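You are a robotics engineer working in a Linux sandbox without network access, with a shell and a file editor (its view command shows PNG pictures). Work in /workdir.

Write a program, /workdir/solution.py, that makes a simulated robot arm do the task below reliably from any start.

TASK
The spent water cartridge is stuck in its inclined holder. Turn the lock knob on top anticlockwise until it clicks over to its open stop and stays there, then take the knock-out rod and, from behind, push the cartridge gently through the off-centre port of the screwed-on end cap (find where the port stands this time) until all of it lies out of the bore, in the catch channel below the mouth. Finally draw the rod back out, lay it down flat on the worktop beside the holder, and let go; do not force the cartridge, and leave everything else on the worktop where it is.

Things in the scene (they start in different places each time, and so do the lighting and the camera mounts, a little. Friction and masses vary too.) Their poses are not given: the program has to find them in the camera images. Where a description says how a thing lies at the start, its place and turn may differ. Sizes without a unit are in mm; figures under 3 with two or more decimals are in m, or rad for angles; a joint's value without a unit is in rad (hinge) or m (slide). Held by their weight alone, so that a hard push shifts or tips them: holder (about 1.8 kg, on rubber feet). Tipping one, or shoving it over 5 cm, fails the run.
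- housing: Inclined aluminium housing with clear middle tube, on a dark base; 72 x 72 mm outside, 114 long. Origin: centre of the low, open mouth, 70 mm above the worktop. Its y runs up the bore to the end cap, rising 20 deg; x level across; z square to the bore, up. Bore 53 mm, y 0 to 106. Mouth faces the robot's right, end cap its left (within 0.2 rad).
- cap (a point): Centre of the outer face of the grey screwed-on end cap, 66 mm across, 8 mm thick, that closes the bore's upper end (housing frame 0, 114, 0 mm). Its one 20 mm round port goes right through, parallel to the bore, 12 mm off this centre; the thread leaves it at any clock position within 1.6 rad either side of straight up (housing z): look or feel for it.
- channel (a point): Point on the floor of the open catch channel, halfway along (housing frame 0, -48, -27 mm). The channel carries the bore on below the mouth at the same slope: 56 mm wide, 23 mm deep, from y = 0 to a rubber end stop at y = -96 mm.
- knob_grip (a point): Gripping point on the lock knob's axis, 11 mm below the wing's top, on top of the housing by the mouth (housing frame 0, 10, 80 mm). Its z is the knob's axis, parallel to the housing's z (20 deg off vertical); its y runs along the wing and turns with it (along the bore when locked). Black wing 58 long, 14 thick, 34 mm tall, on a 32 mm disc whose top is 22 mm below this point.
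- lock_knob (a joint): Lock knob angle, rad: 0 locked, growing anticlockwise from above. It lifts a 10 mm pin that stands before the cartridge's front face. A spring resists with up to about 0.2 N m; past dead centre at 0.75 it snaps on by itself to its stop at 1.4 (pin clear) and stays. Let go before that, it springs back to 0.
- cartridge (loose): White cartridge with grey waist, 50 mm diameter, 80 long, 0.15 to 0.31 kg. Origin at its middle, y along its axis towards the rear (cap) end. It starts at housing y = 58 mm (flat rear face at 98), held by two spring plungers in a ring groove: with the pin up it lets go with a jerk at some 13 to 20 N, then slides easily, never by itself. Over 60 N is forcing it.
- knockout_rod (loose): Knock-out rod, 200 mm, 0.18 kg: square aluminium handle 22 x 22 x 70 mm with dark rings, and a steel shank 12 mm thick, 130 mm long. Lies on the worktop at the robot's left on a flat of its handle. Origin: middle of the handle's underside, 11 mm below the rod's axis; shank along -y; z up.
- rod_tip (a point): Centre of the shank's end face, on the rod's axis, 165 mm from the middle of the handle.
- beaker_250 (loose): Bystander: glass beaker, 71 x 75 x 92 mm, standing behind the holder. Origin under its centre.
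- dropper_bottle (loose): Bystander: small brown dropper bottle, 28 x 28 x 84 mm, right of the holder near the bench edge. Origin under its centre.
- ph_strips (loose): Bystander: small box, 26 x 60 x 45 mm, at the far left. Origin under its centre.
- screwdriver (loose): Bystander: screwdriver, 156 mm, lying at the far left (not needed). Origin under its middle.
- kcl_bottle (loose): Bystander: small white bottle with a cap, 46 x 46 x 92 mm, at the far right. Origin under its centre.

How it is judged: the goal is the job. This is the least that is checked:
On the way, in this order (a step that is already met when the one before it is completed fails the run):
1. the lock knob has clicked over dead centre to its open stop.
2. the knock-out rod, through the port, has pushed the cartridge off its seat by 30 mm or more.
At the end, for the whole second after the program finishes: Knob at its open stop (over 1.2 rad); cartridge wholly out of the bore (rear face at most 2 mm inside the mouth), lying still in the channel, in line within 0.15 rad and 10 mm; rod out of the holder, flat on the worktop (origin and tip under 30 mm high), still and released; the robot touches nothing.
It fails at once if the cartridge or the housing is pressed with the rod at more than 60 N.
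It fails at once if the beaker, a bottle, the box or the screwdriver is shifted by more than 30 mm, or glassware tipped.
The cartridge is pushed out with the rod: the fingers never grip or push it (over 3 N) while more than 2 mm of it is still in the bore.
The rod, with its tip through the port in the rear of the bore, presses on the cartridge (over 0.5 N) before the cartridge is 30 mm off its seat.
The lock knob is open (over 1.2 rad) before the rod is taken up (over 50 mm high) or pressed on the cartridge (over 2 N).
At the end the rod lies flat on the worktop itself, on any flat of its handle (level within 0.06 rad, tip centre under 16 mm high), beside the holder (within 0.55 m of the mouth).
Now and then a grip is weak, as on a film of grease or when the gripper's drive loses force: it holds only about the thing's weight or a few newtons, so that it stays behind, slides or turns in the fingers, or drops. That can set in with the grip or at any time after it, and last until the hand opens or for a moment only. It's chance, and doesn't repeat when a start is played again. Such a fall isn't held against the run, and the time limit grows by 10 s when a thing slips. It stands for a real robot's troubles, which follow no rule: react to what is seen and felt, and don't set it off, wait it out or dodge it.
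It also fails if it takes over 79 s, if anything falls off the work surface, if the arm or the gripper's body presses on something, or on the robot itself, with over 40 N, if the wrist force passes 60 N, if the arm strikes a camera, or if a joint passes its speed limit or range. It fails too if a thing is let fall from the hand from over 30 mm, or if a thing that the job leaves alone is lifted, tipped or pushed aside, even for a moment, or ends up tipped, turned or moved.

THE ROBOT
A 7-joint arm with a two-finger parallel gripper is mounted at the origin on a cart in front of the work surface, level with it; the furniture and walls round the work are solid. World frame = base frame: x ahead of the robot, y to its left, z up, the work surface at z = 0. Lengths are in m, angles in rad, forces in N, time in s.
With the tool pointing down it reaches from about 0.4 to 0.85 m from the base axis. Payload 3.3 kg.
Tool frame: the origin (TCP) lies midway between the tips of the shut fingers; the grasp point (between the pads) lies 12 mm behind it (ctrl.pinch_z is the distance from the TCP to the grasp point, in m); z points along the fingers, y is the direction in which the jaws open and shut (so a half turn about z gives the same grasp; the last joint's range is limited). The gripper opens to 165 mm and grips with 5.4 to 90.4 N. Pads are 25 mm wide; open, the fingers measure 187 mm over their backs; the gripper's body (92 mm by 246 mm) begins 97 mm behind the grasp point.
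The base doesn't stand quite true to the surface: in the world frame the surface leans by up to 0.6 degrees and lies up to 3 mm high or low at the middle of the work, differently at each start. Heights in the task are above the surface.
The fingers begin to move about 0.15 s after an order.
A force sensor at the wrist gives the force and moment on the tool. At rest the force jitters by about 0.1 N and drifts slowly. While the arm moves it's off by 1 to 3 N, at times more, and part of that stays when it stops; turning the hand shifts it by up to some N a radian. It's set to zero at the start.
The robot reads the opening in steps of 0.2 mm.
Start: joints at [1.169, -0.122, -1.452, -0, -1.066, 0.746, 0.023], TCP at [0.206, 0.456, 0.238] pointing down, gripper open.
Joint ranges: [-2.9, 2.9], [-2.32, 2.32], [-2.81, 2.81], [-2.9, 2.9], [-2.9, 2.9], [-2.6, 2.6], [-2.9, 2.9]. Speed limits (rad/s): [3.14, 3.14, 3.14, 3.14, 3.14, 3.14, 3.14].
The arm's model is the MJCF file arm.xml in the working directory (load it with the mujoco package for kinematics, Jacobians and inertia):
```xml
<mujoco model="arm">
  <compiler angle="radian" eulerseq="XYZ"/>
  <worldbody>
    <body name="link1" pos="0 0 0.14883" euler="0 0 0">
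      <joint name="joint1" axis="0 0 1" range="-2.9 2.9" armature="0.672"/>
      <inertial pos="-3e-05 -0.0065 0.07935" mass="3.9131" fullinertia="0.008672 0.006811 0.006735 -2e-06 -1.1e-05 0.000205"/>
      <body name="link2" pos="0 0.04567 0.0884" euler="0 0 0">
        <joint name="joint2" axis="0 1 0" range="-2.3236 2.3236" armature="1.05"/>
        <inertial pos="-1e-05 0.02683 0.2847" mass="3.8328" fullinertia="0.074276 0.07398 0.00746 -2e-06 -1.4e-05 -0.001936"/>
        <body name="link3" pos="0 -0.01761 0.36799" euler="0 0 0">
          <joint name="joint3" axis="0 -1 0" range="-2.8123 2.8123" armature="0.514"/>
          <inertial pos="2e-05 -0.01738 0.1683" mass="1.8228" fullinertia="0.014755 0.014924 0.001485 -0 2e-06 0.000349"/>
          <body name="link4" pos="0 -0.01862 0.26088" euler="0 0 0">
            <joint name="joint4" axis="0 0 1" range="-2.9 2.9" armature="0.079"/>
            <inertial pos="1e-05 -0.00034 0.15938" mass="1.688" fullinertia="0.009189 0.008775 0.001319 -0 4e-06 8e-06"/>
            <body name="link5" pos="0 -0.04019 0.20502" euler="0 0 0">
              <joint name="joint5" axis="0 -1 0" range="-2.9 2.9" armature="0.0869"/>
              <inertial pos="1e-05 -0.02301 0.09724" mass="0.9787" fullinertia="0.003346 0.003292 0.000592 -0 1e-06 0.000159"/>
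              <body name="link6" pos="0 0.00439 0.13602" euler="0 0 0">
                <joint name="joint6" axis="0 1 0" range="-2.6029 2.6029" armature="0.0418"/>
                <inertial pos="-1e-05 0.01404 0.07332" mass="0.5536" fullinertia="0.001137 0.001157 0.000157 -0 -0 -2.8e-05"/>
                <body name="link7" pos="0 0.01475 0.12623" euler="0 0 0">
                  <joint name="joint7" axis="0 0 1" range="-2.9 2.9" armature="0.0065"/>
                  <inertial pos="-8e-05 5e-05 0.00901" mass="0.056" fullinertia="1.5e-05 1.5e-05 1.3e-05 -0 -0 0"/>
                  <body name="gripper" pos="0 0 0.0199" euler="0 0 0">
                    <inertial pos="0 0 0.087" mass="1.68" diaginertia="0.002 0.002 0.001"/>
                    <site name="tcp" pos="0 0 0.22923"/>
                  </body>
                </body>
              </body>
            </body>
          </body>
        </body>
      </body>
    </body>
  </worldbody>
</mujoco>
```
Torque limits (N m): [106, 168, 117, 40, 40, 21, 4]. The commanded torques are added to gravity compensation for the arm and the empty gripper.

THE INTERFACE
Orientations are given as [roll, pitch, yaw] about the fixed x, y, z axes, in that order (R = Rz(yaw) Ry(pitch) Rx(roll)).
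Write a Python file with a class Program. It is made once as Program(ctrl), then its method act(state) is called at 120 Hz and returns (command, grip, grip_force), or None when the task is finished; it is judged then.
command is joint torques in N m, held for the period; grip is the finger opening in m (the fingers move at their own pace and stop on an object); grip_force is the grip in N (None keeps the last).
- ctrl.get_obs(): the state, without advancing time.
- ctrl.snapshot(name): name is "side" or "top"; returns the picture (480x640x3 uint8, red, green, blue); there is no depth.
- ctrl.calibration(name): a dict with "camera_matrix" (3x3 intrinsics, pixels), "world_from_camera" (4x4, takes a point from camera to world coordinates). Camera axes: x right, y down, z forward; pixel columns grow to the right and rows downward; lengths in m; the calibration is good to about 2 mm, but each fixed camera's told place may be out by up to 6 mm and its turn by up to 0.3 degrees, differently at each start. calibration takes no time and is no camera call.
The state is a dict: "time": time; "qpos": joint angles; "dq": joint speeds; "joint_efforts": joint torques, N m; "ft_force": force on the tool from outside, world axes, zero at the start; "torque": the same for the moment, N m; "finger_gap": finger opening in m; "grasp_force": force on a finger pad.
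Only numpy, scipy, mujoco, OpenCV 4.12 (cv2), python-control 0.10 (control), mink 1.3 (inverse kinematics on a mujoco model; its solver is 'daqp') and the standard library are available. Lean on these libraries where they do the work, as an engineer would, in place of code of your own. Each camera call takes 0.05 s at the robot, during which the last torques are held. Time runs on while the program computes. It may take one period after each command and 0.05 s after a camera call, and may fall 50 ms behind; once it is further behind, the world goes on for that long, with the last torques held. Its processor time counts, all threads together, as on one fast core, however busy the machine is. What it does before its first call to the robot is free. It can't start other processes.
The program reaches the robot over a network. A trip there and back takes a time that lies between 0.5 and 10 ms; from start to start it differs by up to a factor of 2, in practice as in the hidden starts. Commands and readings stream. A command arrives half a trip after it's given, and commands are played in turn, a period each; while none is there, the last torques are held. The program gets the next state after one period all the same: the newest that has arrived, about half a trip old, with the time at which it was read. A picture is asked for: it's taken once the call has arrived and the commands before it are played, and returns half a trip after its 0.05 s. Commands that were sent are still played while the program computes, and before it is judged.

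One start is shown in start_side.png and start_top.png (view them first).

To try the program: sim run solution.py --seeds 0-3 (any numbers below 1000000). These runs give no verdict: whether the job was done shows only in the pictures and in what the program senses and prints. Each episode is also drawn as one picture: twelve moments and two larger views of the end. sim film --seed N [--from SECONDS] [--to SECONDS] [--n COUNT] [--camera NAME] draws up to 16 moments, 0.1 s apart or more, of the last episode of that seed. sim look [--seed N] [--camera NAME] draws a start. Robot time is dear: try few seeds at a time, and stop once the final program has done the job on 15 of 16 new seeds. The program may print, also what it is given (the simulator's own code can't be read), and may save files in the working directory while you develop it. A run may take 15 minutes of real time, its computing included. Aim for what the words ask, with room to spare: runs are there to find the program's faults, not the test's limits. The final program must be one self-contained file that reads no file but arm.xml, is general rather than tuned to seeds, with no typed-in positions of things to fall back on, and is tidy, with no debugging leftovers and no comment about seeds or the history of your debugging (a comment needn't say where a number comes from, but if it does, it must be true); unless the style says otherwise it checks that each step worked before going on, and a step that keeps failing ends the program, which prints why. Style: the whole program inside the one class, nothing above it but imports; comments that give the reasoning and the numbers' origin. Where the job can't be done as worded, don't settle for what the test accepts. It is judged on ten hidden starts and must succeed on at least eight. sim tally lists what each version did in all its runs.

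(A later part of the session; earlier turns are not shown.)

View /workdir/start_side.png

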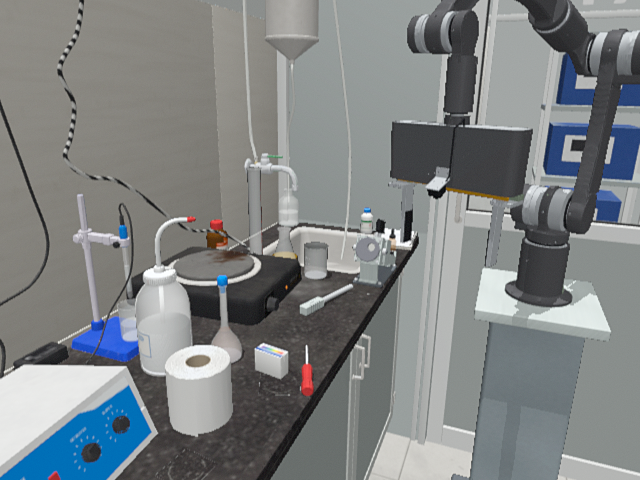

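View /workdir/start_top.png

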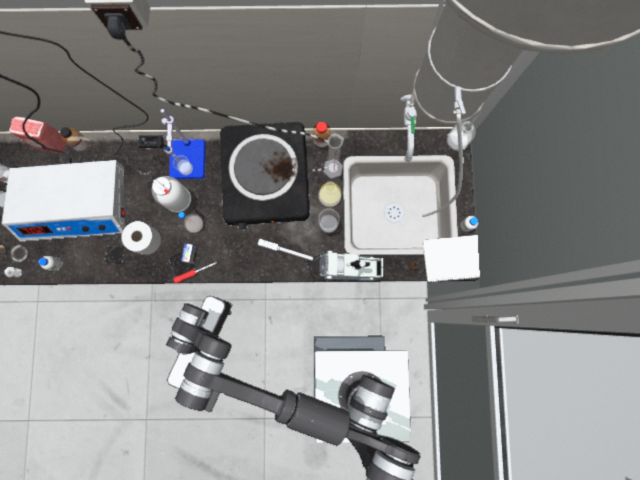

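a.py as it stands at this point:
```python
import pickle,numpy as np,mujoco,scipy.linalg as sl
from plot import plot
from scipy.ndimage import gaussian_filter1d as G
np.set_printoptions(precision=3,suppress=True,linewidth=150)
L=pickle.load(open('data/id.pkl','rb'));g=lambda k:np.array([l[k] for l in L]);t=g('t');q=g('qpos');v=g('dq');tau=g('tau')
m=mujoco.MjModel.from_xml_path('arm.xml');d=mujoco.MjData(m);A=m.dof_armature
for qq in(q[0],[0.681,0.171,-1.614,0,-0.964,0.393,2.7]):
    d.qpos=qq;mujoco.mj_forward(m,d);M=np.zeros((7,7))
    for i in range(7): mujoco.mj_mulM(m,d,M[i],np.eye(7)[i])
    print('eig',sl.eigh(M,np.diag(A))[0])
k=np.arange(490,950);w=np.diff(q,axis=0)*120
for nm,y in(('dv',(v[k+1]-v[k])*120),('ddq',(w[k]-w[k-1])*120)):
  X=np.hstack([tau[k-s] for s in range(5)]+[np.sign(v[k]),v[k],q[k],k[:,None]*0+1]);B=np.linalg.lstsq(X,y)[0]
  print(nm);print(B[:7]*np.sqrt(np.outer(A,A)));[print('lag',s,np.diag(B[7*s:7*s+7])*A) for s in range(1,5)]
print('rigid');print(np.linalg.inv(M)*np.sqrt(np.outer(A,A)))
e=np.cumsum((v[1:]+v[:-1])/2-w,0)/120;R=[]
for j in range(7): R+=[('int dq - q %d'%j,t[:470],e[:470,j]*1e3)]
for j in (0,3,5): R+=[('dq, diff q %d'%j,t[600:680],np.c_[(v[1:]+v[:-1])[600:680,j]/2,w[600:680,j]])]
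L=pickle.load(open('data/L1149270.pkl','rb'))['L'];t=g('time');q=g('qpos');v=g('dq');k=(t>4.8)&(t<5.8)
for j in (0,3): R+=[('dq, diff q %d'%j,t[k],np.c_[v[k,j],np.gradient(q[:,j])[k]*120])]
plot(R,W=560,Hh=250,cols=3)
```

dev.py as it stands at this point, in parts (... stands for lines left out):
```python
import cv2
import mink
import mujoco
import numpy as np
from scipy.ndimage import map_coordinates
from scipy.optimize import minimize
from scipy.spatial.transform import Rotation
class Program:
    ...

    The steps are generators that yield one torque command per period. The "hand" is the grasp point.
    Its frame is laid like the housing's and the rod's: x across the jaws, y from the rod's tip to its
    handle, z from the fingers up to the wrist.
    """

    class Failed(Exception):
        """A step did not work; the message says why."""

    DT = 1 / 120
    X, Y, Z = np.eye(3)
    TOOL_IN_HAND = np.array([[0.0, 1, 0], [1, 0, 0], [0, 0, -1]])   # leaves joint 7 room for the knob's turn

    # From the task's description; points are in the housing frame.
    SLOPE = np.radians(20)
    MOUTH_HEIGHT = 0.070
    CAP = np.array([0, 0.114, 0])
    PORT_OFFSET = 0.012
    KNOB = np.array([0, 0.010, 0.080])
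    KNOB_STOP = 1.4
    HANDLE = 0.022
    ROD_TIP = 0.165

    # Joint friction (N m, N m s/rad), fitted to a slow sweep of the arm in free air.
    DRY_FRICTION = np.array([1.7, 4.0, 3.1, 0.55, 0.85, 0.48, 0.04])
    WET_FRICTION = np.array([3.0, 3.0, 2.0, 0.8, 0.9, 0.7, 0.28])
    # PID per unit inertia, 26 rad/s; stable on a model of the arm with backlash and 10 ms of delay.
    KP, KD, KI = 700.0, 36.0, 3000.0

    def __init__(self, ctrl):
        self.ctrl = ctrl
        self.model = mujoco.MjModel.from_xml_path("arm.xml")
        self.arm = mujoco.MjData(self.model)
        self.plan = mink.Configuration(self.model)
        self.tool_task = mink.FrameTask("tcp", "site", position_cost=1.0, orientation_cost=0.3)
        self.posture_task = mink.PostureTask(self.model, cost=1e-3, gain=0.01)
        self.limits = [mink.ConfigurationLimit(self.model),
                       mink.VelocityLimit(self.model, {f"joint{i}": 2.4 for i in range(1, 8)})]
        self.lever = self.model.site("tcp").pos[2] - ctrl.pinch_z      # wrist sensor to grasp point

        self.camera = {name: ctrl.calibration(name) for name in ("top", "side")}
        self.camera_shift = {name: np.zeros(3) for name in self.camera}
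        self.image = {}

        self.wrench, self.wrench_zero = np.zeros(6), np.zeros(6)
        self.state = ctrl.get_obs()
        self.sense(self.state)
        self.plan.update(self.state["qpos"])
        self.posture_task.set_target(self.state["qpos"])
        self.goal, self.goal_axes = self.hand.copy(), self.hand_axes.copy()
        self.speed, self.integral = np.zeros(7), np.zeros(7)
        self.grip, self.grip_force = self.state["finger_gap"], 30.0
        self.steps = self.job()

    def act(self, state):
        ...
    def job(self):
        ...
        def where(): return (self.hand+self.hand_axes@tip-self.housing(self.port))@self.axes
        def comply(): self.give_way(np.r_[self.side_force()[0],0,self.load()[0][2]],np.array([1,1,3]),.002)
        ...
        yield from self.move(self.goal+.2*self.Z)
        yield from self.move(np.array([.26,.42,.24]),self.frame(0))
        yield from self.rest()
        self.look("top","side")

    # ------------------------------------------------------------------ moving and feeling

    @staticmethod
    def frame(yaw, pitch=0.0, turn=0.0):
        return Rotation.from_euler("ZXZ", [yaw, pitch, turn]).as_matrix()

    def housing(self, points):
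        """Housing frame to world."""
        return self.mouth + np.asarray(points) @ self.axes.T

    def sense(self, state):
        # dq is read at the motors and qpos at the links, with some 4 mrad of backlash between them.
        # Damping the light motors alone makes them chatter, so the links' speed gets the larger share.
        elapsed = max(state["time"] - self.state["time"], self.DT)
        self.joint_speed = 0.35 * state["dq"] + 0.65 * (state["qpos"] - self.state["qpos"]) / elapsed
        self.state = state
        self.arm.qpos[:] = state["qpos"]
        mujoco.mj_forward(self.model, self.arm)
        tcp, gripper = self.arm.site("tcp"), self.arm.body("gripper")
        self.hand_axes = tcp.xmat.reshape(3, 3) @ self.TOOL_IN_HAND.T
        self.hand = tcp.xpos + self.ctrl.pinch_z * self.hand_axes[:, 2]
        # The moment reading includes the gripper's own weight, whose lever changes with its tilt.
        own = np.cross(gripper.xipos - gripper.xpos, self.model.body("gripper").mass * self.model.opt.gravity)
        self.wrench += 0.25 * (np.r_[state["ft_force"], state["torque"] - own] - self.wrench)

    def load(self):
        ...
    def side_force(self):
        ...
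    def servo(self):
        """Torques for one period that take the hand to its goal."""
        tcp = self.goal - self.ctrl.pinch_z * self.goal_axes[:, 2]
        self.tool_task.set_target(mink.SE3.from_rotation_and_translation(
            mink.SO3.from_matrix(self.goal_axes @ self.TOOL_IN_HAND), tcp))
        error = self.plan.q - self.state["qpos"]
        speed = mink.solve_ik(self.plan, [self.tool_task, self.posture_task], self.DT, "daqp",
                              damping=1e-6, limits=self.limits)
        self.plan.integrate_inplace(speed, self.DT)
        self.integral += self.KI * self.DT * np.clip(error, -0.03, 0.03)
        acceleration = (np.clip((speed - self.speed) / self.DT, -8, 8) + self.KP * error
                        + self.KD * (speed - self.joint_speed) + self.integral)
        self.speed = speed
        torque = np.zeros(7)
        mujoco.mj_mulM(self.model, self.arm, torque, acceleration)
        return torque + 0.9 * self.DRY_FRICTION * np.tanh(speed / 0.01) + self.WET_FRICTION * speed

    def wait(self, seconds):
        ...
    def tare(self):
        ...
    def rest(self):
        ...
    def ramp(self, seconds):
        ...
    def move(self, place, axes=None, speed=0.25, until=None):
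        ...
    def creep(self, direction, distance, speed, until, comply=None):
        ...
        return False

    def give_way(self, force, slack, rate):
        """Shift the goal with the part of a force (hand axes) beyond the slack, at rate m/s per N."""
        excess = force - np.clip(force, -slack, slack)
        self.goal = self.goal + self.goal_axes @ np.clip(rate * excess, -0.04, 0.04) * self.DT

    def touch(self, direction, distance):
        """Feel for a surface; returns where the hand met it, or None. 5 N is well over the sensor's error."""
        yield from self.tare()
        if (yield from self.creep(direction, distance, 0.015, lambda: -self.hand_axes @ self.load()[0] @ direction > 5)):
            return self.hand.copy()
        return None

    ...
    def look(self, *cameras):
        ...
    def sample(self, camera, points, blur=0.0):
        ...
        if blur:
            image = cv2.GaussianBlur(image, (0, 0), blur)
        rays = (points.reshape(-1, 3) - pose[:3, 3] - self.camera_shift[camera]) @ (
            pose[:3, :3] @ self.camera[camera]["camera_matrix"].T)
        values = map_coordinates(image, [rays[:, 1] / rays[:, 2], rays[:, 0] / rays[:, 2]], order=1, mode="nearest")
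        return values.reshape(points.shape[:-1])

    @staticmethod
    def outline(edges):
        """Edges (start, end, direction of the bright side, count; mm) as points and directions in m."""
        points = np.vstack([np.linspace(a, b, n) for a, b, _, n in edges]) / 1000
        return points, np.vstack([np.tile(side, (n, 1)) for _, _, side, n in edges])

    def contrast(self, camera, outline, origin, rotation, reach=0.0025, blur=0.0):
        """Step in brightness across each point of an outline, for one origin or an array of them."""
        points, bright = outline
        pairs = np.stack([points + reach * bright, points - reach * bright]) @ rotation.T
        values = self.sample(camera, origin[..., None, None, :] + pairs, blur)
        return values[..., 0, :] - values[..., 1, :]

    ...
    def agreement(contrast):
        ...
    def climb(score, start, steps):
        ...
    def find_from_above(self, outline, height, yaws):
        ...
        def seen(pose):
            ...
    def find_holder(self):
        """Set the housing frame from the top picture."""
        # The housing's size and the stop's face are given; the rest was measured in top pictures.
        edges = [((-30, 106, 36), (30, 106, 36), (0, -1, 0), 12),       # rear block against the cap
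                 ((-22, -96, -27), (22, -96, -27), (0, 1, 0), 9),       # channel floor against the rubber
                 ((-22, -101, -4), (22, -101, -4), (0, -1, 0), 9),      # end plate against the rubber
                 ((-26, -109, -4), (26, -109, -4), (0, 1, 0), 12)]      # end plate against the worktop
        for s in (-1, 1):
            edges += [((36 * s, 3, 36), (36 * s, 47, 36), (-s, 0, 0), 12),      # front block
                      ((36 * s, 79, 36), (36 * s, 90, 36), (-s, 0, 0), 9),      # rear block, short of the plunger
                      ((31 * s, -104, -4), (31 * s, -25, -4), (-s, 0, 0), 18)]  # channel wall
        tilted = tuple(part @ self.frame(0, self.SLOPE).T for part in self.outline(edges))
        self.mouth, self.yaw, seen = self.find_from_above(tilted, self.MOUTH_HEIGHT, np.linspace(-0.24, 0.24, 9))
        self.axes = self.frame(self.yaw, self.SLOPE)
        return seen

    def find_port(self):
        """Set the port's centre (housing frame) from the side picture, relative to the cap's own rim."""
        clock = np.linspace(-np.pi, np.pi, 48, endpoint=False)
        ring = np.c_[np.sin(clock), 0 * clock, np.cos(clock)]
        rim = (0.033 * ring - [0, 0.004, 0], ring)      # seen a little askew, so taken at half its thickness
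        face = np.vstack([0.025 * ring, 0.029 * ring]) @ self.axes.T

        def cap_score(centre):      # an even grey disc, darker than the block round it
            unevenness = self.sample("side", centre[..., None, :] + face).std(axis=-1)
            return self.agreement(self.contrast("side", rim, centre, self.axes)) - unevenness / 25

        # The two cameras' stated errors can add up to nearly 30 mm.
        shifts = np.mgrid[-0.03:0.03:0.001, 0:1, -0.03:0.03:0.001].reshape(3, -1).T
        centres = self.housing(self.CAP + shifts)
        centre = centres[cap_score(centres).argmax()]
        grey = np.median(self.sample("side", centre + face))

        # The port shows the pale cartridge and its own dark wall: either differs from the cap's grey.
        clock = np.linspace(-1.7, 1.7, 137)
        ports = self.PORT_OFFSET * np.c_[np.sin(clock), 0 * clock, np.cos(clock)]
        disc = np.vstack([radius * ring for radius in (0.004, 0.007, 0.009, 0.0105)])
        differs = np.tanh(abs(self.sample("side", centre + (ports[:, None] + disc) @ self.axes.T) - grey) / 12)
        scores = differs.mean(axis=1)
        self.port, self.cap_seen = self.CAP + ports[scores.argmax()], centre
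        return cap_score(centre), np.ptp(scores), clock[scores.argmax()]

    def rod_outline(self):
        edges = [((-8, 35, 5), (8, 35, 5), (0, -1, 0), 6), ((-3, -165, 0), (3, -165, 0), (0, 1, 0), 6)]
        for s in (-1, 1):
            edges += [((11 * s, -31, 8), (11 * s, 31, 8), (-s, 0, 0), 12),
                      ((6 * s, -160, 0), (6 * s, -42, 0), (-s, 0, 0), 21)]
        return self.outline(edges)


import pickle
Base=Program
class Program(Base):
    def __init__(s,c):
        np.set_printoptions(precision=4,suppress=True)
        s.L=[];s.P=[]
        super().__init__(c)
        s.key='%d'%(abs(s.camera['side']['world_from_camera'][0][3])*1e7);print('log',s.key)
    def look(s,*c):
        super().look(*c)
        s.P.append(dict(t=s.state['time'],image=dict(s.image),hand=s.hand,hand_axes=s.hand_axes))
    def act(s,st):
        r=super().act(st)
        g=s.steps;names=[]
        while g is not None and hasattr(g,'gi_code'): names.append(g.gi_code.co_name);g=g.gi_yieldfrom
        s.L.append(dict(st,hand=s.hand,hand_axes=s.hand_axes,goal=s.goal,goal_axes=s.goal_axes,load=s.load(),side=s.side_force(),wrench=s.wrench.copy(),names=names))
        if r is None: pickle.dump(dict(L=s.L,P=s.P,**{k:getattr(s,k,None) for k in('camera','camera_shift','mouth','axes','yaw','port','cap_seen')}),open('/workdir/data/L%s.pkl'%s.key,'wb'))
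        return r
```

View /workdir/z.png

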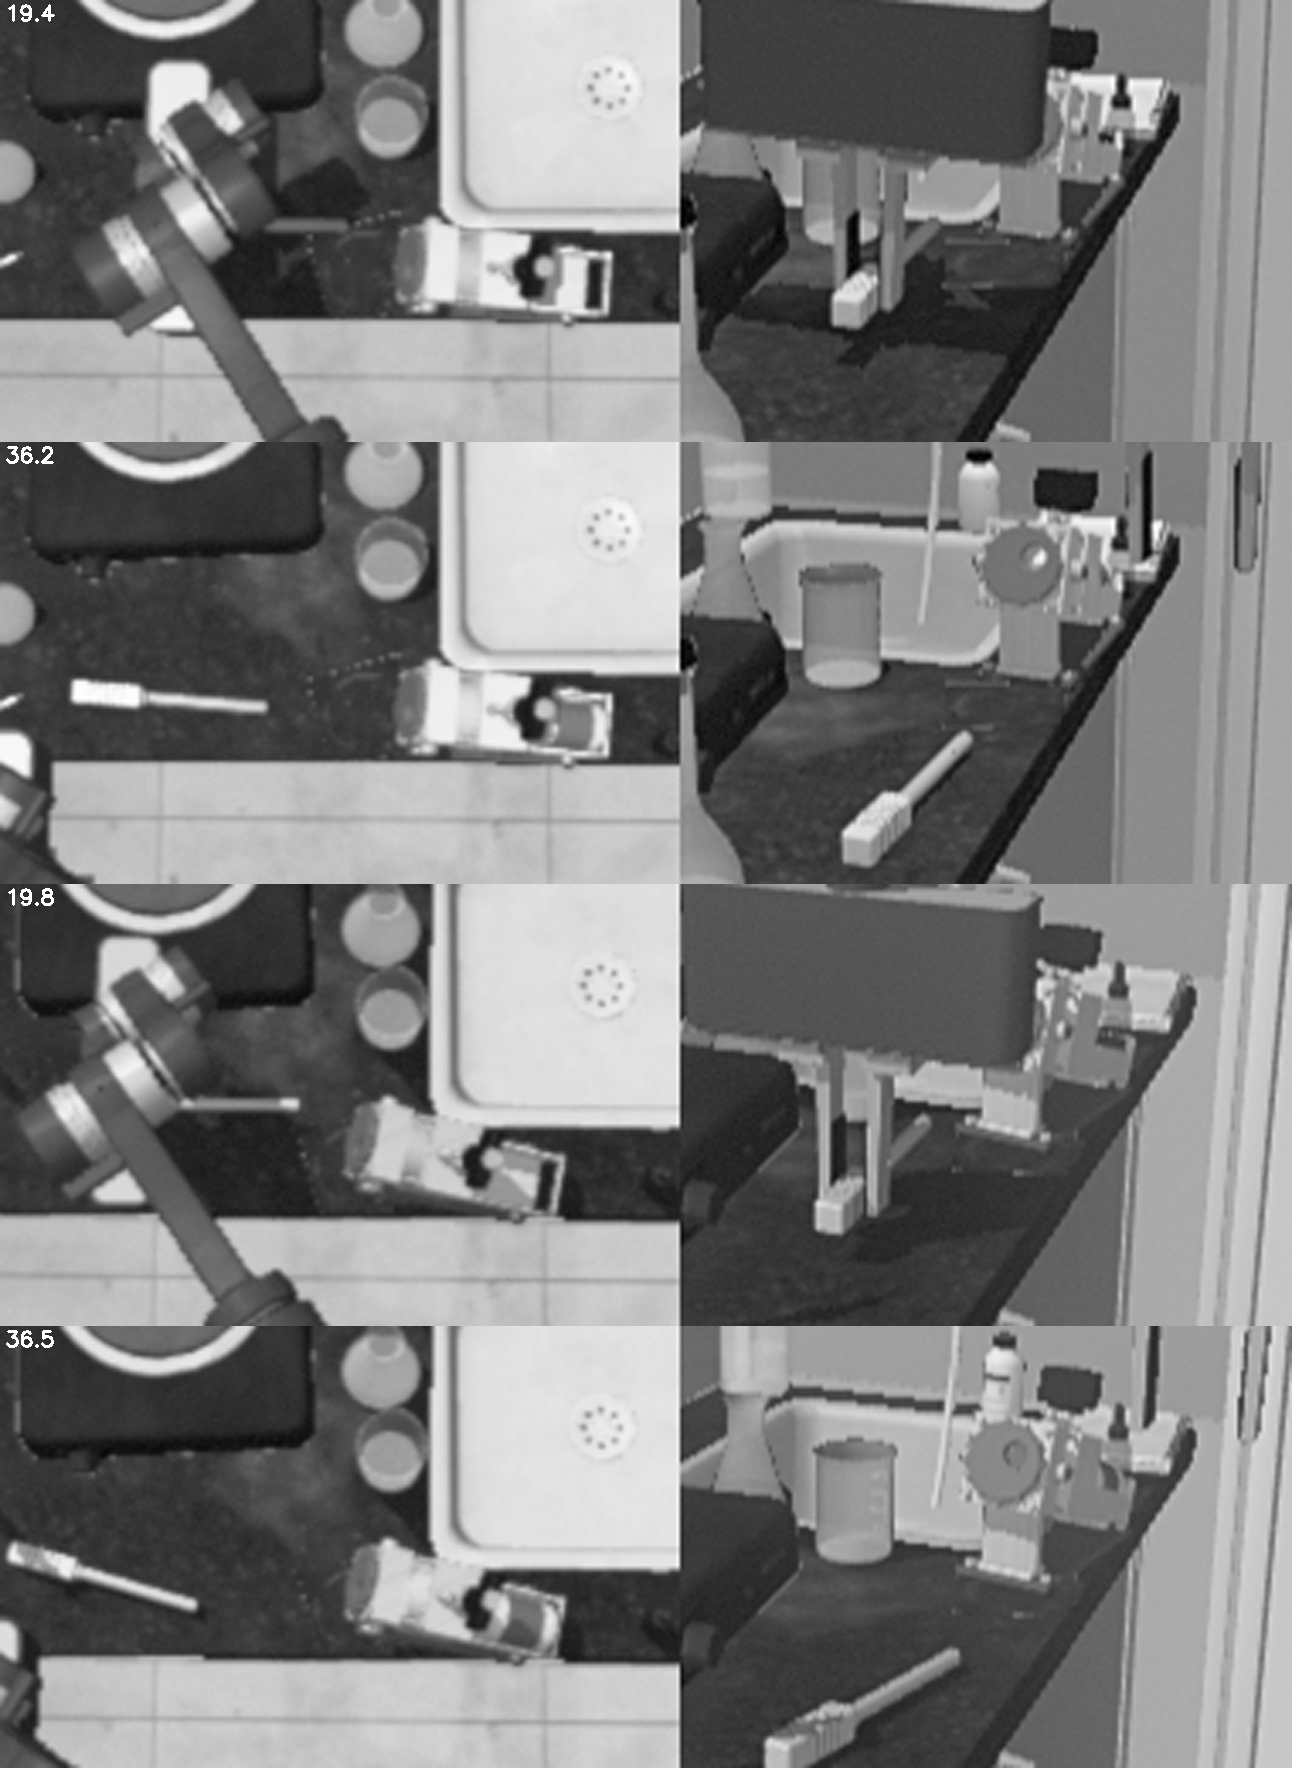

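```bash
cd /workdir; cat > a.py <<'E'
import pickle,numpy as np,dev
np.set_printoptions(precision=3,suppress=True,linewidth=220)
for k,sh in(('1149270',[-.0024,.0008,.0025]),('1181936',[.009,.0028,-.0026])):
    D=pickle.load(open('data/L%s.pkl'%k,'rb'));p=object.__new__(dev.Base);p.__dict__.update(D);p.camera_shift['top']=np.array(sh)
    y=np.arange(-20,-112,-3);print(y)
    for P in D['P'][::2]:
        p.image=P['image'];print(np.array2string(p.sample('top',p.housing([[(x,v/1e3,.023) for x in(-.006,0,.006)] for v in y])).mean(1),formatter={'all':lambda v:'%4d'%v}))
L=D['L'];g=lambda k:np.array([l[k] for l in L]);t=g('time');w=g('wrench')
for a,b in((16.7,17.4),(19.5,19.8),(33,33.7),(34.2,34.4)): print(w[(t>a)&(t<b)].mean(0))
E
python a.py
```

```text
[ -20  -23  -26  -29  -32  -35  -38  -41  -44  -47  -50  -53  -56  -59  -62  -65  -68  -71  -74  -77  -80  -83  -86  -89  -92  -95  -98 -101 -104 -107 -110]
[ 160  164  158  141  116   89   81   82   87  102  130  155  173  188  203  205  160   95   45   37   35   51   93  168  204  150   83   48   47   47   47]
[ 135  143  152  160  160  149  134  125  128  128  127  127  127  127  126  127  127  128  134  164  204  228  233  226  202  172  123   66   50   49   48]
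[ -20  -23  -26  -29  -32  -35  -38  -41  -44  -47  -50  -53  -56  -59  -62  -65  -68  -71  -74  -77  -80  -83  -86  -89  -92  -95  -98 -101 -104 -107 -110]
[ 161  154  137  107   87   89  102  119  143  171  190  194  191  191  192  190  175  130   74   41   34   37   61  117  161  156   90   46   32   33   34]
[ 150  177  199  213  218  208  171  126  109  106  106  106  107  110  112  113  114  116  129  161  201  222  221  206  173  128   79   44   34   35   36]
[-0.074  0.878 -0.388  0.008  0.002  0.   ]
[-0.085  0.891 -2.078  0.001 -0.    -0.003]
[-0.102  1.041 -2.171  0.006 -0.    -0.001]
[-0.215  0.925 -0.247  0.014 -0.001  0.003]
```

```bash
cd /workdir; cat > job.part <<'E'
    # ------------------------------------------------------------------ the job

    def job(self):
        yield from self.rest()
        self.look("top", "side")
        self.find_holder()
        self.find_port()
        yield from self.open_knob()
        yield from self.feel_housing_top()

        # The first picture is still good for the rod, and touch has now corrected the camera.
        yield from self.rest()
        rod, rod_axes, _ = self.find_rod(np.arange(-0.8, 0.81, 0.08))
        # The rod goes back to its own place, known to be free, but with its tip 50 mm clear of the cap.
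        tip_clearance = (rod - self.ROD_TIP * rod_axes[:, 1] - self.housing(self.CAP))[1]
        self.berth = rod + (max(0.05 - tip_clearance, 0) - self.BALANCE) * rod_axes[:, 1]
        self.berth_axes = rod_axes

        ejected = False
        for _ in range(5):
            try:
                yield from self.take_rod(rod, rod_axes)
                if not ejected:
                    yield from self.inspect_rod()
                    yield from self.enter_port()
                    yield from self.push_cartridge()
            except self.Setback as setback:
                print(f"{self.state['time']:.1f} s: {setback}; the rod will be taken afresh.")
            yield from self.draw_out()
            yield from self.lay_down()
            yield from self.stand_back()
            self.look("top", "side")
            if not self.knob_is_open():
                raise self.Failed("the knob has not stayed open")
            ejected = self.cartridge_is_out()
            rod, rod_axes, flat = self.find_rod(self.heading(self.berth_axes) + np.arange(-0.16, 0.17, 0.08))
            if ejected and flat:
                return
        raise self.Failed("the rod will not lie flat" if ejected else "the cartridge is not out after five tries")

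    def open_knob(self):
        """Turn the knob with a yielding hand, and learn from the hand's path where its axis is."""
        up = self.axes[:, 2]
        normals, offsets, angle = [], [], 0.0
        for _ in range(3):
            # 2 mm high keeps the fingertips well off the disc while the worktop's height is unknown.
            knob = self.housing(self.KNOB) + 0.002 * up
            self.grip, self.grip_force = 0.06, 25.0
            yield from self.move(knob + 0.05 * up, self.frame(self.yaw, self.SLOPE, angle), speed=0.3)
            yield from self.tare()
            if (yield from self.move(knob, speed=0.06, until=self.bumped)):
                raise self.Failed("the fingers met something on the way down to the knob")

            # Some 5 N sideways up here would rock the holder, so the jaws close slowly and the hand gives way.
            yield from self.tare()
            for opening in np.r_[np.linspace(0.05, 0.008, 120), np.zeros(50)]:
                self.grip = opening
                self.give_way(self.side_force() * self.X, slack=0.3, rate=0.008)
                yield self.servo()
            travel = self.KNOB_STOP - 0.02 - angle      # the spring does the last of it
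            for s in np.r_[self.ramp(0.3 + 1.8 * abs(travel)), np.ones(20)]:
                self.goal_axes = self.frame(self.yaw, self.SLOPE, angle + s * travel)
                self.give_way(self.side_force(), slack=0.5, rate=0.006)
                self.give_way(self.load()[0] * self.Z, slack=2.0, rate=0.0005)
                if abs(self.state["finger_gap"] - self.WING) < 0.001:
                    # With the pads flat on the wing, the plane midway between them holds the knob's axis.
                    normals.append(self.hand_axes[:, 0])
                    offsets.append(self.hand_axes[:, 0] @ (self.hand - knob))
                yield self.servo()

            self.grip = 0.07      # wider than the wing is long, in case it springs back
            yield from self.wait(0.4)
            yield from self.move(self.goal + 0.06 * up)
            yield from self.rest()
            self.look("side")
            angle = self.KNOB_STOP if self.knob_is_open() else 0.0
            # Two of those planes fix the axis only if they cross at a good angle (here over 0.8 rad).
            if angle and normals and (np.array(normals) @ normals[0]).min() < 0.7:
                across = self.axes[:, :2]
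                self.correct(across @ np.linalg.lstsq(np.array(normals) @ across, offsets, rcond=None)[0])
                return
            print(f"{self.state['time']:.1f} s: the knob slipped in the fingers; gripping it again.")
        raise self.Failed("the knob could not be held and turned to its open stop")

    def feel_housing_top(self):
        """Touch the rear block, next to the cap, with the shut fingers to learn the port's height."""
        up = self.axes[:, 2]
        expected = self.housing([0, 0.091, 0.036 + self.ctrl.pinch_z])
        self.grip = 0.0
        yield from self.move(expected + 0.06 * up, self.axes)
        yield from self.move(expected + 0.013 * up, speed=0.08)
        if not (yield from self.touch(-up, 0.028)):
            raise self.Failed("the housing's top is not where it was seen")
        self.correct(up * (up @ (self.hand - expected)))
        yield from self.move(self.goal + 0.04 * self.Z)

    def take_rod(self, rod, axes):
        """Grip the handle at the rod's balance point, where its weight does not twist it in the fingers."""
        place, up = rod - self.BALANCE * axes[:, 1], axes[:, 2]
        in_port = place[2] > self.mouth[2]
        # Joint 7 stands at about pi/2 + bearing - heading; near its limit the hand is turned half round.
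        half_turn = np.pi if np.arctan2(place[1], place[0]) - self.heading(axes) > 1.25 else 0.0
        if half_turn != self.half_turn:
            start = self.half_turn
            for s in self.ramp(2.7):
                self.half_turn = start + s * (half_turn - start)
                yield self.servo()
        self.grip, self.grip_force = 0.046, 80.0
        yield from self.move(np.r_[place[:2], max(0.2, place[2] + 0.05)], axes)
        yield from self.tare()
        if (yield from self.move(place + 0.008 * up, speed=0.13, until=self.bumped)):
            raise self.Setback("the hand met something on the way down to the rod")
        if in_port:
            place = place - 0.003 * up      # its height is only inferred, so grip a little deeper
        else:
            if not (yield from self.touch(-up, 0.02)):
                raise self.Failed("there is no worktop under the rod")
            self.worktop = self.hand[2] - self.ctrl.pinch_z
            place[2] = self.hand[2] + 0.0015
        yield from self.move(place)
        yield from self.tare()
        for opening in np.r_[np.linspace(0.04, 0.018, 40), np.zeros(40)]:
            self.grip = opening
            self.give_way(self.side_force() * self.X, slack=1.0, rate=0.004)
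            yield self.servo()
        rise = 0.003 if in_port else self.worktop + self.HANDLE / 2 - self.hand[2]
        self.tip = np.array([0, self.BALANCE - self.ROD_TIP, rise])
        self.at_port = in_port
        self.check_grip()
        if in_port:
            raise self.Setback("the rod was left hanging in the port")
        yield from self.move(self.goal + 0.03 * self.Z, speed=0.06)

    def inspect_rod(self):
        """Show the shank to both cameras over the bare worktop, to see that it came along unmoved."""
        show = np.r_[self.housing(self.CAP)[:2] + [0.045, 0.08 - self.tip[1]], self.goal[2]]
        yield from self.move(show, self.frame(0), speed=0.15)
        yield from self.rest()
        self.check_grip()
        self.look("top", "side")
        shift = self.find_tip()
        if shift is None or abs(shift[1]) > 0.008 or abs(shift[2]) > 0.006:
            raise self.Setback("the rod moved in the fingers as it was lifted")
        self.tip = self.tip + shift

    def enter_port(self):
        """Bring the tip 11 mm in: through the cap, short of the cartridge. If it meets the cap, try round about."""
        yield from self.move(self.housing(self.port + 0.025 * self.Y - self.tip), self.axes, speed=0.13)
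        self.at_port = True
        for dx, dz in [(0, 0), (0, 1), (0, -1), (1, 0), (-1, 0)]:
            aim = self.port + 0.0045 * np.array([dx, 0, dz])
            yield from self.move(self.housing(aim + 0.007 * self.Y - self.tip), speed=0.04)
            yield from self.tare()
            if not (yield from self.advance(0.011, speed=0.015, limit=3.0)):
                self.port = aim
                return
            yield from self.move(self.goal + (self.depth() + 0.009) * self.axes[:, 1], speed=0.04)
        raise self.Setback("the tip did not find the port")

    def push_cartridge(self):
        """Ease the cartridge off its plungers, then slide it down until it is felt to reach the rubber stop."""
        if not self.unseated:
            # Its rear face is 16 mm deep. By 28 mm the force must have risen and fallen again;
            # a force that stays up is the rod sliding back through the fingers.
            self.peak = 0.0
            if (yield from self.advance(0.028, speed=0.008, limit=35.0)):
                raise self.Setback("the cartridge does not give at 35 N")
            if self.peak < 1.5 or self.side_force()[1] > 0.6 * self.peak:
                raise self.Setback("the cartridge was not felt to let go")
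            self.unseated = True
        # The stop is 130 mm deep. The fingers would meet the cap at 140, if the rod has slid back.
        blocked = yield from self.advance(0.120, speed=0.04, limit=12.0, comply=True)
        blocked = blocked or (yield from self.advance(0.137, speed=0.012, limit=5.0, comply=True))
        if not blocked or self.depth() < 0.122:
            raise self.Setback("the end stop was not felt where it should be")
        self.felt_stop = True

    def advance(self, depth, speed, limit, comply=False):
        """Push along the bore until the tip is that deep; returns True if the force limit came first."""
        def finished():
            self.check_grip()
            self.peak = max(self.peak, self.side_force()[1])
            return self.depth() >= depth or self.side_force()[1] > limit

        # Under load the hand trails its goal, which therefore may run up to 30 mm ahead.
        yield from self.creep(-self.axes[:, 1], depth - self.depth() + 0.03, speed, finished,
                              self.follow_port if comply else None)
        return self.depth() < depth

    def follow_port(self):
        """Let the port guide the shank."""
        self.give_way(self.side_force() * self.X, slack=1.0, rate=0.002)
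        self.give_way(self.load()[0] * self.Z, slack=3.0, rate=0.002)

    def depth(self):
        """How far the rod's tip is past the cap's outer face."""
        return (self.housing(self.CAP) - self.hand - self.hand_axes @ self.tip) @ self.axes[:, 1]

    def holds_rod(self):
        return 0.008 < self.state["finger_gap"] < 0.035      # anything from the shank to the handle's diagonal

    def check_grip(self):
        if abs(self.state["finger_gap"] - self.HANDLE) > 0.002:
            raise self.Setback("the handle is not flat between the pads")
        if self.state["grasp_force"] < self.grip_force / 4:
            raise self.Setback("the grip has gone weak")

    def draw_out(self):
        """Back the rod out along its own axis; stop if it leaves the fingers."""
        if self.at_port:
            yield from self.creep(self.goal_axes[:, 1], self.depth() + 0.03, 0.07,
                                  lambda: not self.holds_rod() or self.side_force()[1] < -12, self.follow_port)
            if self.holds_rod() and self.depth() > 0:
                raise self.Failed("the rod is jammed in the port")
        self.at_port = False

    def lay_down(self):
        """Lower the rod until the worktop is felt, and only then let go."""
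        if self.holds_rod():
            level = self.worktop + self.ctrl.pinch_z
            # First to 70 mm, where even a rod tipped handle-down is still clear of the worktop.
            yield from self.move(np.r_[self.berth[:2], min(self.goal[2], level + 0.07)], self.berth_axes, speed=0.15)
            yield from self.tare()
            if not (yield from self.creep(-self.Z, self.goal[2] - level - 0.008, 0.06, self.pressing)):
                yield from self.creep(-self.Z, 0.018, 0.015, self.pressing)
            if self.hand[2] > level + 0.006:
                # One end landed early, so the rod has turned. A light grip lets the worktop turn it back.
                self.grip_force = 8.0
                yield from self.wait(0.3)
                yield from self.creep(-self.Z, self.goal[2] - level - 0.002, 0.025, lambda: self.load()[0, 2] > 15,
                                      lambda: self.give_way(self.load()[0] * self.Y, slack=2.0, rate=0.01))
            self.goal = self.hand.copy()
        self.grip = 0.046
        yield from self.wait(0.45)

    def stand_back(self):
        """Rise, and return to where the hand began, out of both cameras' way."""
        yield from self.move(np.r_[self.goal[:2], self.home[2]])
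        yield from self.move(self.home, self.frame(0.2), speed=0.3)
        yield from self.rest()

E
cat > ed.py <<'E'
def sub(f,*ps):
    s=open(f).read()
    for a,b in ps:
        assert s.count(a)==1,(s.count(a),a);s=s.replace(a,b)
    open(f,'w').write(s)
E
python - <<'E'
from ed import sub
sub('head.part',('''        """A step did not work; the message says why."""
''','''        """The job cannot go on; the message says why."""

    class Setback(Exception):
        """A step with the rod went wrong, which a fresh grip may cure."""
'''),("    HANDLE = 0.022\n    ROD_TIP = 0.165\n","""    WING = 0.014
    HANDLE = 0.022
    ROD_TIP = 0.165

    # From the handle's middle towards the tip; found from the wrist's moment with the rod in hand.
    BALANCE = 0.012
"""),("        self.steps = self.job()\n","""        self.home = self.hand.copy()
        self.half_turn = 0.0                    # extra turn of the gripper, which gives the same grasp

        self.mouth = self.yaw = self.axes = None    # the housing frame
        self.port = None                        # in the housing frame
        self.tip = None                         # the held rod's tip, in the hand's frame
        self.worktop = None                     # its height, as felt beside the rod
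        self.berth = self.berth_axes = None     # the hand's pose for laying the rod down
        self.rubber = None                      # brightness of the bare end stop
        self.peak = 0.0                         # greatest force along the rod
        self.at_port = self.unseated = self.felt_stop = False
        self.steps = self.job()
"""),("        self.state = ctrl.get_obs()\n","        self.half_turn = 0.0                    # 0 or pi: either turn of the gripper gives the same grasp\n        self.state = ctrl.get_obs()\n"),
("        self.half_turn = 0.0                    # extra turn of the gripper, which gives the same grasp\n",""))
s=open('mot.part').read()
s=s[:s.index('    def touch(')]+'''    def pressing(self):
        return self.load()[0, 2] > 5.0      # clear of the sensor's 1 to 3 N of error in motion

    def bumped(self):
        return np.linalg.norm(self.load()[0]) > 9.0     # clear, too, of the gripper's inertia in brisk moves

    def touch(self, direction, distance):
        """Feel for a surface with the fingertips; returns True if it was met."""
        yield from self.tare()
        return (yield from self.creep(direction, distance, 0.015, self.pressing))

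'''
open('mot.part','w').write(s)
sub('mot.part',("@ self.TOOL_IN_HAND.T","@ self.tool_in_hand().T"),("@ self.TOOL_IN_HAND)","@ self.tool_in_hand())"),
("    def housing(",'''    @staticmethod
    def heading(axes):
        return np.arctan2(axes[1, 0], axes[0, 0])

    def tool_in_hand(self):
        return self.frame(self.half_turn) @ self.TOOL_IN_HAND

    def housing('''))
s=open('vis.part').read()
s=s[:s.index('    def rod_outline')]+'''    def correct(self, shift):
        """Move the housing, and with it what both cameras report."""
        self.mouth = self.mouth + shift
        for name in self.camera:
            self.camera_shift[name] = self.camera_shift[name] + shift

    def rod_outline(self, hidden=0):
        """The rod from above, about the middle of its handle, less the mm of shank that are hidden."""
        edges = [((-8, 35, 5), (8, 35, 5), (0, -1, 0), 6)]
        for s in (-1, 1):
            edges += [((11 * s, -31, 8), (11 * s, 31, 8), (-s, 0, 0), 12),
                      ((6 * s, min(hidden - 160, -38), 0), (6 * s, -38, 0), (-s, 0, 0), 21)]
        if not hidden:
            edges.append(((-3, -165, 0), (3, -165, 0), (0, 1, 0), 6))
        return self.outline(edges)

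    def find_rod(self, likely_yaws):
        """The middle of the rod's handle, its axes, and whether it is seen whole, lying flat."""
        height = self.mouth[2] - self.MOUTH_HEIGHT + self.HANDLE / 2
        for yaws in (likely_yaws, np.arange(-np.pi, np.pi, 0.1)):
            rod, yaw, seen = self.find_from_above(self.rod_outline(), height, yaws)
            # Only if it really is at the worktop's height does the side camera show the shank in the same place.
            axes = self.frame(yaw)
            tips = rod - self.ROD_TIP * axes[:, 1] + np.outer(np.linspace(-0.005, 0.005, 11), self.Z)
            lying = self.agreement(self.shank_contrast("side", tips, axes[:, 1], 0.1)).max()
            if seen > 0.85 and lying > 0.6:
                return rod, axes, True
        hanging, hanging_seen = self.find_rod_in_port()
        if hanging_seen > 0.6 and lying < 0.6 and self.tip is not None:
            return *hanging, False
        if seen < 0.65:
            raise self.Failed("the rod is nowhere to be seen")
        return rod, axes, False

    def find_rod_in_port(self):
        """A rod left in the port rests on the port's lower edge, its tip levered up against the bore."""
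        def pose(depth, skew):
            pivot = self.port - 0.004 * self.Z
            tip_x = np.clip(pivot[0] + depth * np.tan(skew), -0.02, 0.02)
            tip_z = np.sqrt(0.0205 ** 2 - tip_x ** 2)       # bore radius less the shank's
            # At 0.6 rad the shank jams in the 8 mm of the cap itself.
            axes = self.axes @ self.frame(np.arctan2(tip_x - pivot[0], depth),
                                          -min(np.arctan2(tip_z - pivot[2], depth), 0.6))
            return self.housing(pivot) + (self.ROD_TIP - depth / (axes[:, 1] @ self.axes[:, 1])) * axes[:, 1], axes

        fits = []
        for depth in np.arange(0.008, 0.131, 0.003):
            outline = self.rod_outline(hidden=1000 * depth + 15)
            for skew in np.arange(-0.4, 0.41, 0.02):
                contrast = self.contrast("top", outline, *pose(depth, skew))
                fits.append((np.arcsinh(contrast / 25).mean(), self.agreement(contrast), depth, skew))
        _, seen, depth, skew = max(fits)
        return pose(depth, skew), seen

    def shank_contrast(self, camera, tips, along, length):
        """Contrast round the outline of the shank's last part, for each of several places of its tip."""
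        across = np.cross(along, tips[0] - self.camera[camera]["world_from_camera"][:3, 3])
        across /= np.linalg.norm(across)
        edges = [((6 * s, 3, 0), (6 * s, 1000 * length, 0), (-s, 0, 0), 12) for s in (-1, 1)]
        edges.append(((-3, 0, 0), (3, 0, 0), (0, 1, 0), 6))
        return self.contrast(camera, self.outline(edges), tips, np.c_[across, along, np.cross(across, along)])

    def find_tip(self):
        """How far the held rod's tip is from where it should be (hand axes), or None if it is not seen."""
        def search(camera, shifts):
            tips = self.hand + (self.tip + shifts) @ self.hand_axes.T
            contrast = self.shank_contrast(camera, tips, self.hand_axes[:, 1], 0.045)
            best = np.arcsinh(contrast / 25).mean(axis=1).argmax()
            return shifts[best], self.agreement(contrast[best])

        # The top camera tells how far it sticks out, the side camera then its height; the jaws fix its x.
        shift, from_top = search("top", np.mgrid[-0.003:0.0031:0.0005, -0.02:0.02:0.0005, 0:1].reshape(3, -1).T)
        shift, from_side = search("side", shift * self.Y + np.outer(np.arange(-0.015, 0.015, 0.00025), self.Z))
        return shift if min(from_top, from_side) > 0.35 else None

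    def knob_is_open(self):
        """Open, the black wing stands across the side camera's view, so both its ends are dark there."""
        def shade(x, z):
            return self.sample("side", self.housing(self.KNOB + [[x, 0, z + dz] for dz in (-0.003, 0, 0.003)])).mean()

        wall = max(shade(x, 0.022) for x in (-0.023, 0, 0.023))
        return max(shade(-0.023, -0.002), shade(0.023, -0.002)) < (wall + shade(0, -0.002)) / 2

    def cartridge_is_out(self):
        """From above, an ejected cartridge hides the black stop, and its grey waist shows how far it has come."""
        along = np.arange(-0.050, -0.086, -0.001)
        shades = self.channel_shades(along)
        # With the cartridge at the stop (rear face at -16 mm) the waist is seen to end at -77 mm.
        rear_face = along[np.gradient(shades).argmax()] + 0.061
        return shades[along < -0.076].min() > 2 * self.rubber and (self.felt_stop or rear_face < -0.006)

    def channel_shades(self, along):
        """Brightness from above where the top of a cartridge in the channel would be."""
        points = [[(x, y, 0.023) for x in (-0.006, 0, 0.006)] for y in along]
        return self.sample("top", self.housing(points)).mean(axis=1)
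'''
open('vis.part','w').write(s)
sub('vis.part',("        return seen\n",'''        if seen < 0.55:
            raise self.Failed("the holder is not to be seen")
        self.rubber = self.channel_shades(np.arange(-0.084, -0.075, 0.001)).min()
'''),("""        self.port, self.cap_seen = self.CAP + ports[scores.argmax()], centre
        return cap_score(centre), np.ptp(scores), clock[scores.argmax()]
""","""        if cap_score(centre) < 0.1 or np.ptp(scores) < 0.15:
            raise self.Failed("the cap and its port are not to be seen")
        self.port = self.CAP + ports[scores.argmax()]

        # Make the cameras agree on the cap; across the bore, where both see well, meet halfway.
        disagreement = centre - self.housing(self.CAP)
        self.camera_shift["side"] = -disagreement
        self.correct(self.axes[:, 0] * (self.axes[:, 0] @ disagreement) / 2)
"""))
sub('dev.part',("    def act(s,st):",'''    def find_tip(s):
        r=super().find_tip();print('tip',r);return r
    def find_rod(s,y):
        r=super().find_rod(y);print('%.1f rod'%s.state['time'],r[0],r[1][:,1],r[2]);return r
    def correct(s,d):
        super().correct(d);print('correct',d@s.axes)
    def advance(s,*a,**k):
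        r=yield from super().advance(*a,**k);print('adv',a,r,'depth %.4f peak %.1f F %.1f'%(s.depth(),s.peak,s.side_force()[1]));return r
    def enter_port(s):
        yield from super().enter_port()
        if PROBE:
            g=s.goal;o=[]
            for ax in (0,2):
                for sg in(1,-1):
                    yield from s.tare()
                    yield from s.creep(sg*s.axes[:,ax],.012,.006,lambda:abs(s.side_force()[ax//2])>(1.5,0,1.2)[ax])
                    o.append(((s.hand+s.hand_axes@s.tip-s.housing(s.port))@s.axes)[ax]*1e3)
                    yield from s.move(g,speed=.01)
            print('walls',np.round(o,1),'centre',np.reshape(o,(2,2)).mean(1).round(1))
    def act(s,st):'''),("Base=Program","Base=Program;PROBE=1"))
E
cat head.part job.part mot.part vis.part > solution.py; rm head.part job.part mot.part vis.part; cat solution.py dev.part > dev.py; sim run dev.py --seeds 1-5
```

```text
seed 1: ran (45.59 s, 0.58 s of it while the program computed)
  peaks (forces smoothed over 0.04 s; joint_speed as a share of its limit): {'wrist_N': 9.49, 'joint_speed': 0.6}
  printed:
    log 1366978
    correct [ 0.001 -0.    -0.   ]
    correct [ 0.005  -0.0053 -0.    ]
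    correct [-0.     -0.      0.0032]
    14.7 rod [0.5348 0.3201 0.0122] [0.3846 0.9231 0.    ] True
    tip [ 0.     -0.0015  0.0043]
    adv (0.011,) False depth 0.0111 peak 0.3 F 0.0
    walls [ 1.9 -3.2  8.5 -1.3] centre [-0.7  3.6]
    adv (0.028,) False depth 0.0280 peak 4.8 F -0.1
    adv (0.12,) False depth 0.1200 peak 4.8 F 0.1
    adv (0.137,) True depth 0.1291 peak 5.1 F 5.1
    43.9 rod [0.5444 0.3404 0.0122] [0.3841 0.9233 0.    ] True
    Done.
seed 2: ran (54.73 s, 0.55 s of it while the program computed)
  peaks (forces smoothed over 0.04 s; joint_speed as a share of its limit): {'wrist_N': 6.81, 'joint_speed': 0.57}
  printed:
    log 1366016
    correct [ 0.0005 -0.      0.    ]
    correct [-0.0058 -0.0021  0.    ]
    correct [-0.      0.     -0.0001]
    15.0 rod [0.4596 0.3471 0.0102] [-0.3663  0.9305  0.    ] True
    20.9 s: the handle is not flat between the pads; the rod will be taken afresh.
    23.7 rod [0.461  0.3477 0.0102] [-0.365  0.931  0.   ] True
    tip [0.     0.0005 0.0008]
    adv (0.011,) False depth 0.0111 peak 0.6 F 0.1
    walls [ 4.  -3.5  6.9 -3.1] centre [0.2 1.9]
    adv (0.028,) False depth 0.0283 peak 5.4 F 0.0
    adv (0.12,) False depth 0.1201 peak 5.4 F -0.0
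    adv (0.137,) True depth 0.1283 peak 5.4 F 5.2
    53.0 rod [0.4615 0.348  0.0102] [-0.3625  0.932   0.    ] True
    Done.
seed 3: ran (48.06 s, 0.62 s of it while the program computed)
  peaks (forces smoothed over 0.04 s; joint_speed as a share of its limit): {'wrist_N': 7.14, 'joint_speed': 0.53}
  printed:
    log 1094537
    correct [ 0.0015  0.     -0.    ]
    correct [-0.0019  0.007   0.    ]
    correct [ 0.      0.     -0.0062]
    15.2 rod [0.4175 0.4566 0.0076] [-0.0085  1.      0.    ] True
    tip [0.     0.0005 0.0003]
    adv (0.011,) False depth 0.0111 peak 0.8 F 0.1
    walls [ 6.4 -2.   6.1 -3.5] centre [2.2 1.3]
    adv (0.028,) False depth 0.0280 peak 4.9 F 0.0
    adv (0.12,) False depth 0.1200 peak 4.9 F 0.6
    adv (0.137,) True depth 0.1277 peak 5.4 F 5.4
    46.3 rod [0.4152 0.4564 0.0076] [-0.0168  0.9999  0.    ] True
    Done.
seed 4: ran (48.43 s, 0.74 s of it while the program computed)
  peaks (forces smoothed over 0.04 s; joint_speed as a share of its limit): {'wrist_N': 8.62, 'joint_speed': 0.53}
  printed:
    log 1244850
    correct [ 0.004 -0.     0.   ]
    correct [0.0033 0.002  0.    ]
    correct [-0.      0.      0.0037]
    14.5 rod [0.5139 0.3684 0.0152] [0.0798 0.9968 0.    ] True
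    tip [ 0.    -0.001  0.005]
    adv (0.011,) True depth -0.0015 peak 3.2 F 3.2
    adv (0.011,) False depth 0.0111 peak 3.2 F 0.2
    walls [ 3.4 -5.2  5.4 -4.7] centre [-0.9  0.4]
    adv (0.028,) False depth 0.0281 peak 5.0 F 0.2
    adv (0.12,) False depth 0.1202 peak 5.0 F -0.0
    adv (0.137,) True depth 0.1286 peak 5.3 F 5.3
    46.6 rod [0.516  0.3671 0.0152] [0.083  0.9965 0.    ] True
    Done.
seed 5: ran (57.55 s, 0.9 s of it while the program computed)
  peaks (forces smoothed over 0.04 s; joint_speed as a share of its limit): {'wrist_N': 6.7, 'joint_speed': 0.94}
  printed:
    log 1434734
    correct [ 0.001 -0.    -0.   ]
    correct [ 0.0008  0.0002 -0.    ]
    correct [ 0.      0.     -0.0012]
    14.8 rod [0.5249 0.3172 0.0099] [0.4869 0.8734 0.    ] True
    21.0 s: the handle is not flat between the pads; the rod will be taken afresh.
    23.7 rod [0.5293 0.321  0.0099] [0.4539 0.891  0.    ] True
    tip [0.    0.    0.003]
    adv (0.011,) True depth -0.0009 peak 3.1 F 3.1
    adv (0.011,) False depth 0.0111 peak 3.1 F -0.0
    walls [ 4.7 -4.1  5.5 -5. ] centre [0.3 0.2]
    adv (0.028,) False depth 0.0280 peak 5.2 F -0.1
    adv (0.12,) False depth 0.1202 peak 5.2 F -0.0
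    adv (0.137,) True depth 0.1291 peak 5.2 F 5.1
    55.6 rod [0.5277 0.3193 0.0099] [0.4919 0.8707 0.    ] True
    Done.
seed 1 drawn, picture: /workdir/pics/film_20_1.png
seed 2 drawn, picture: /workdir/pics/film_20_2.png
seed 3 drawn, picture: /workdir/pics/film_20_3.png
seed 4 drawn, picture: /workdir/pics/film_20_4.png
seed 5 drawn, picture: /workdir/pics/film_20_5.png
5 run
```

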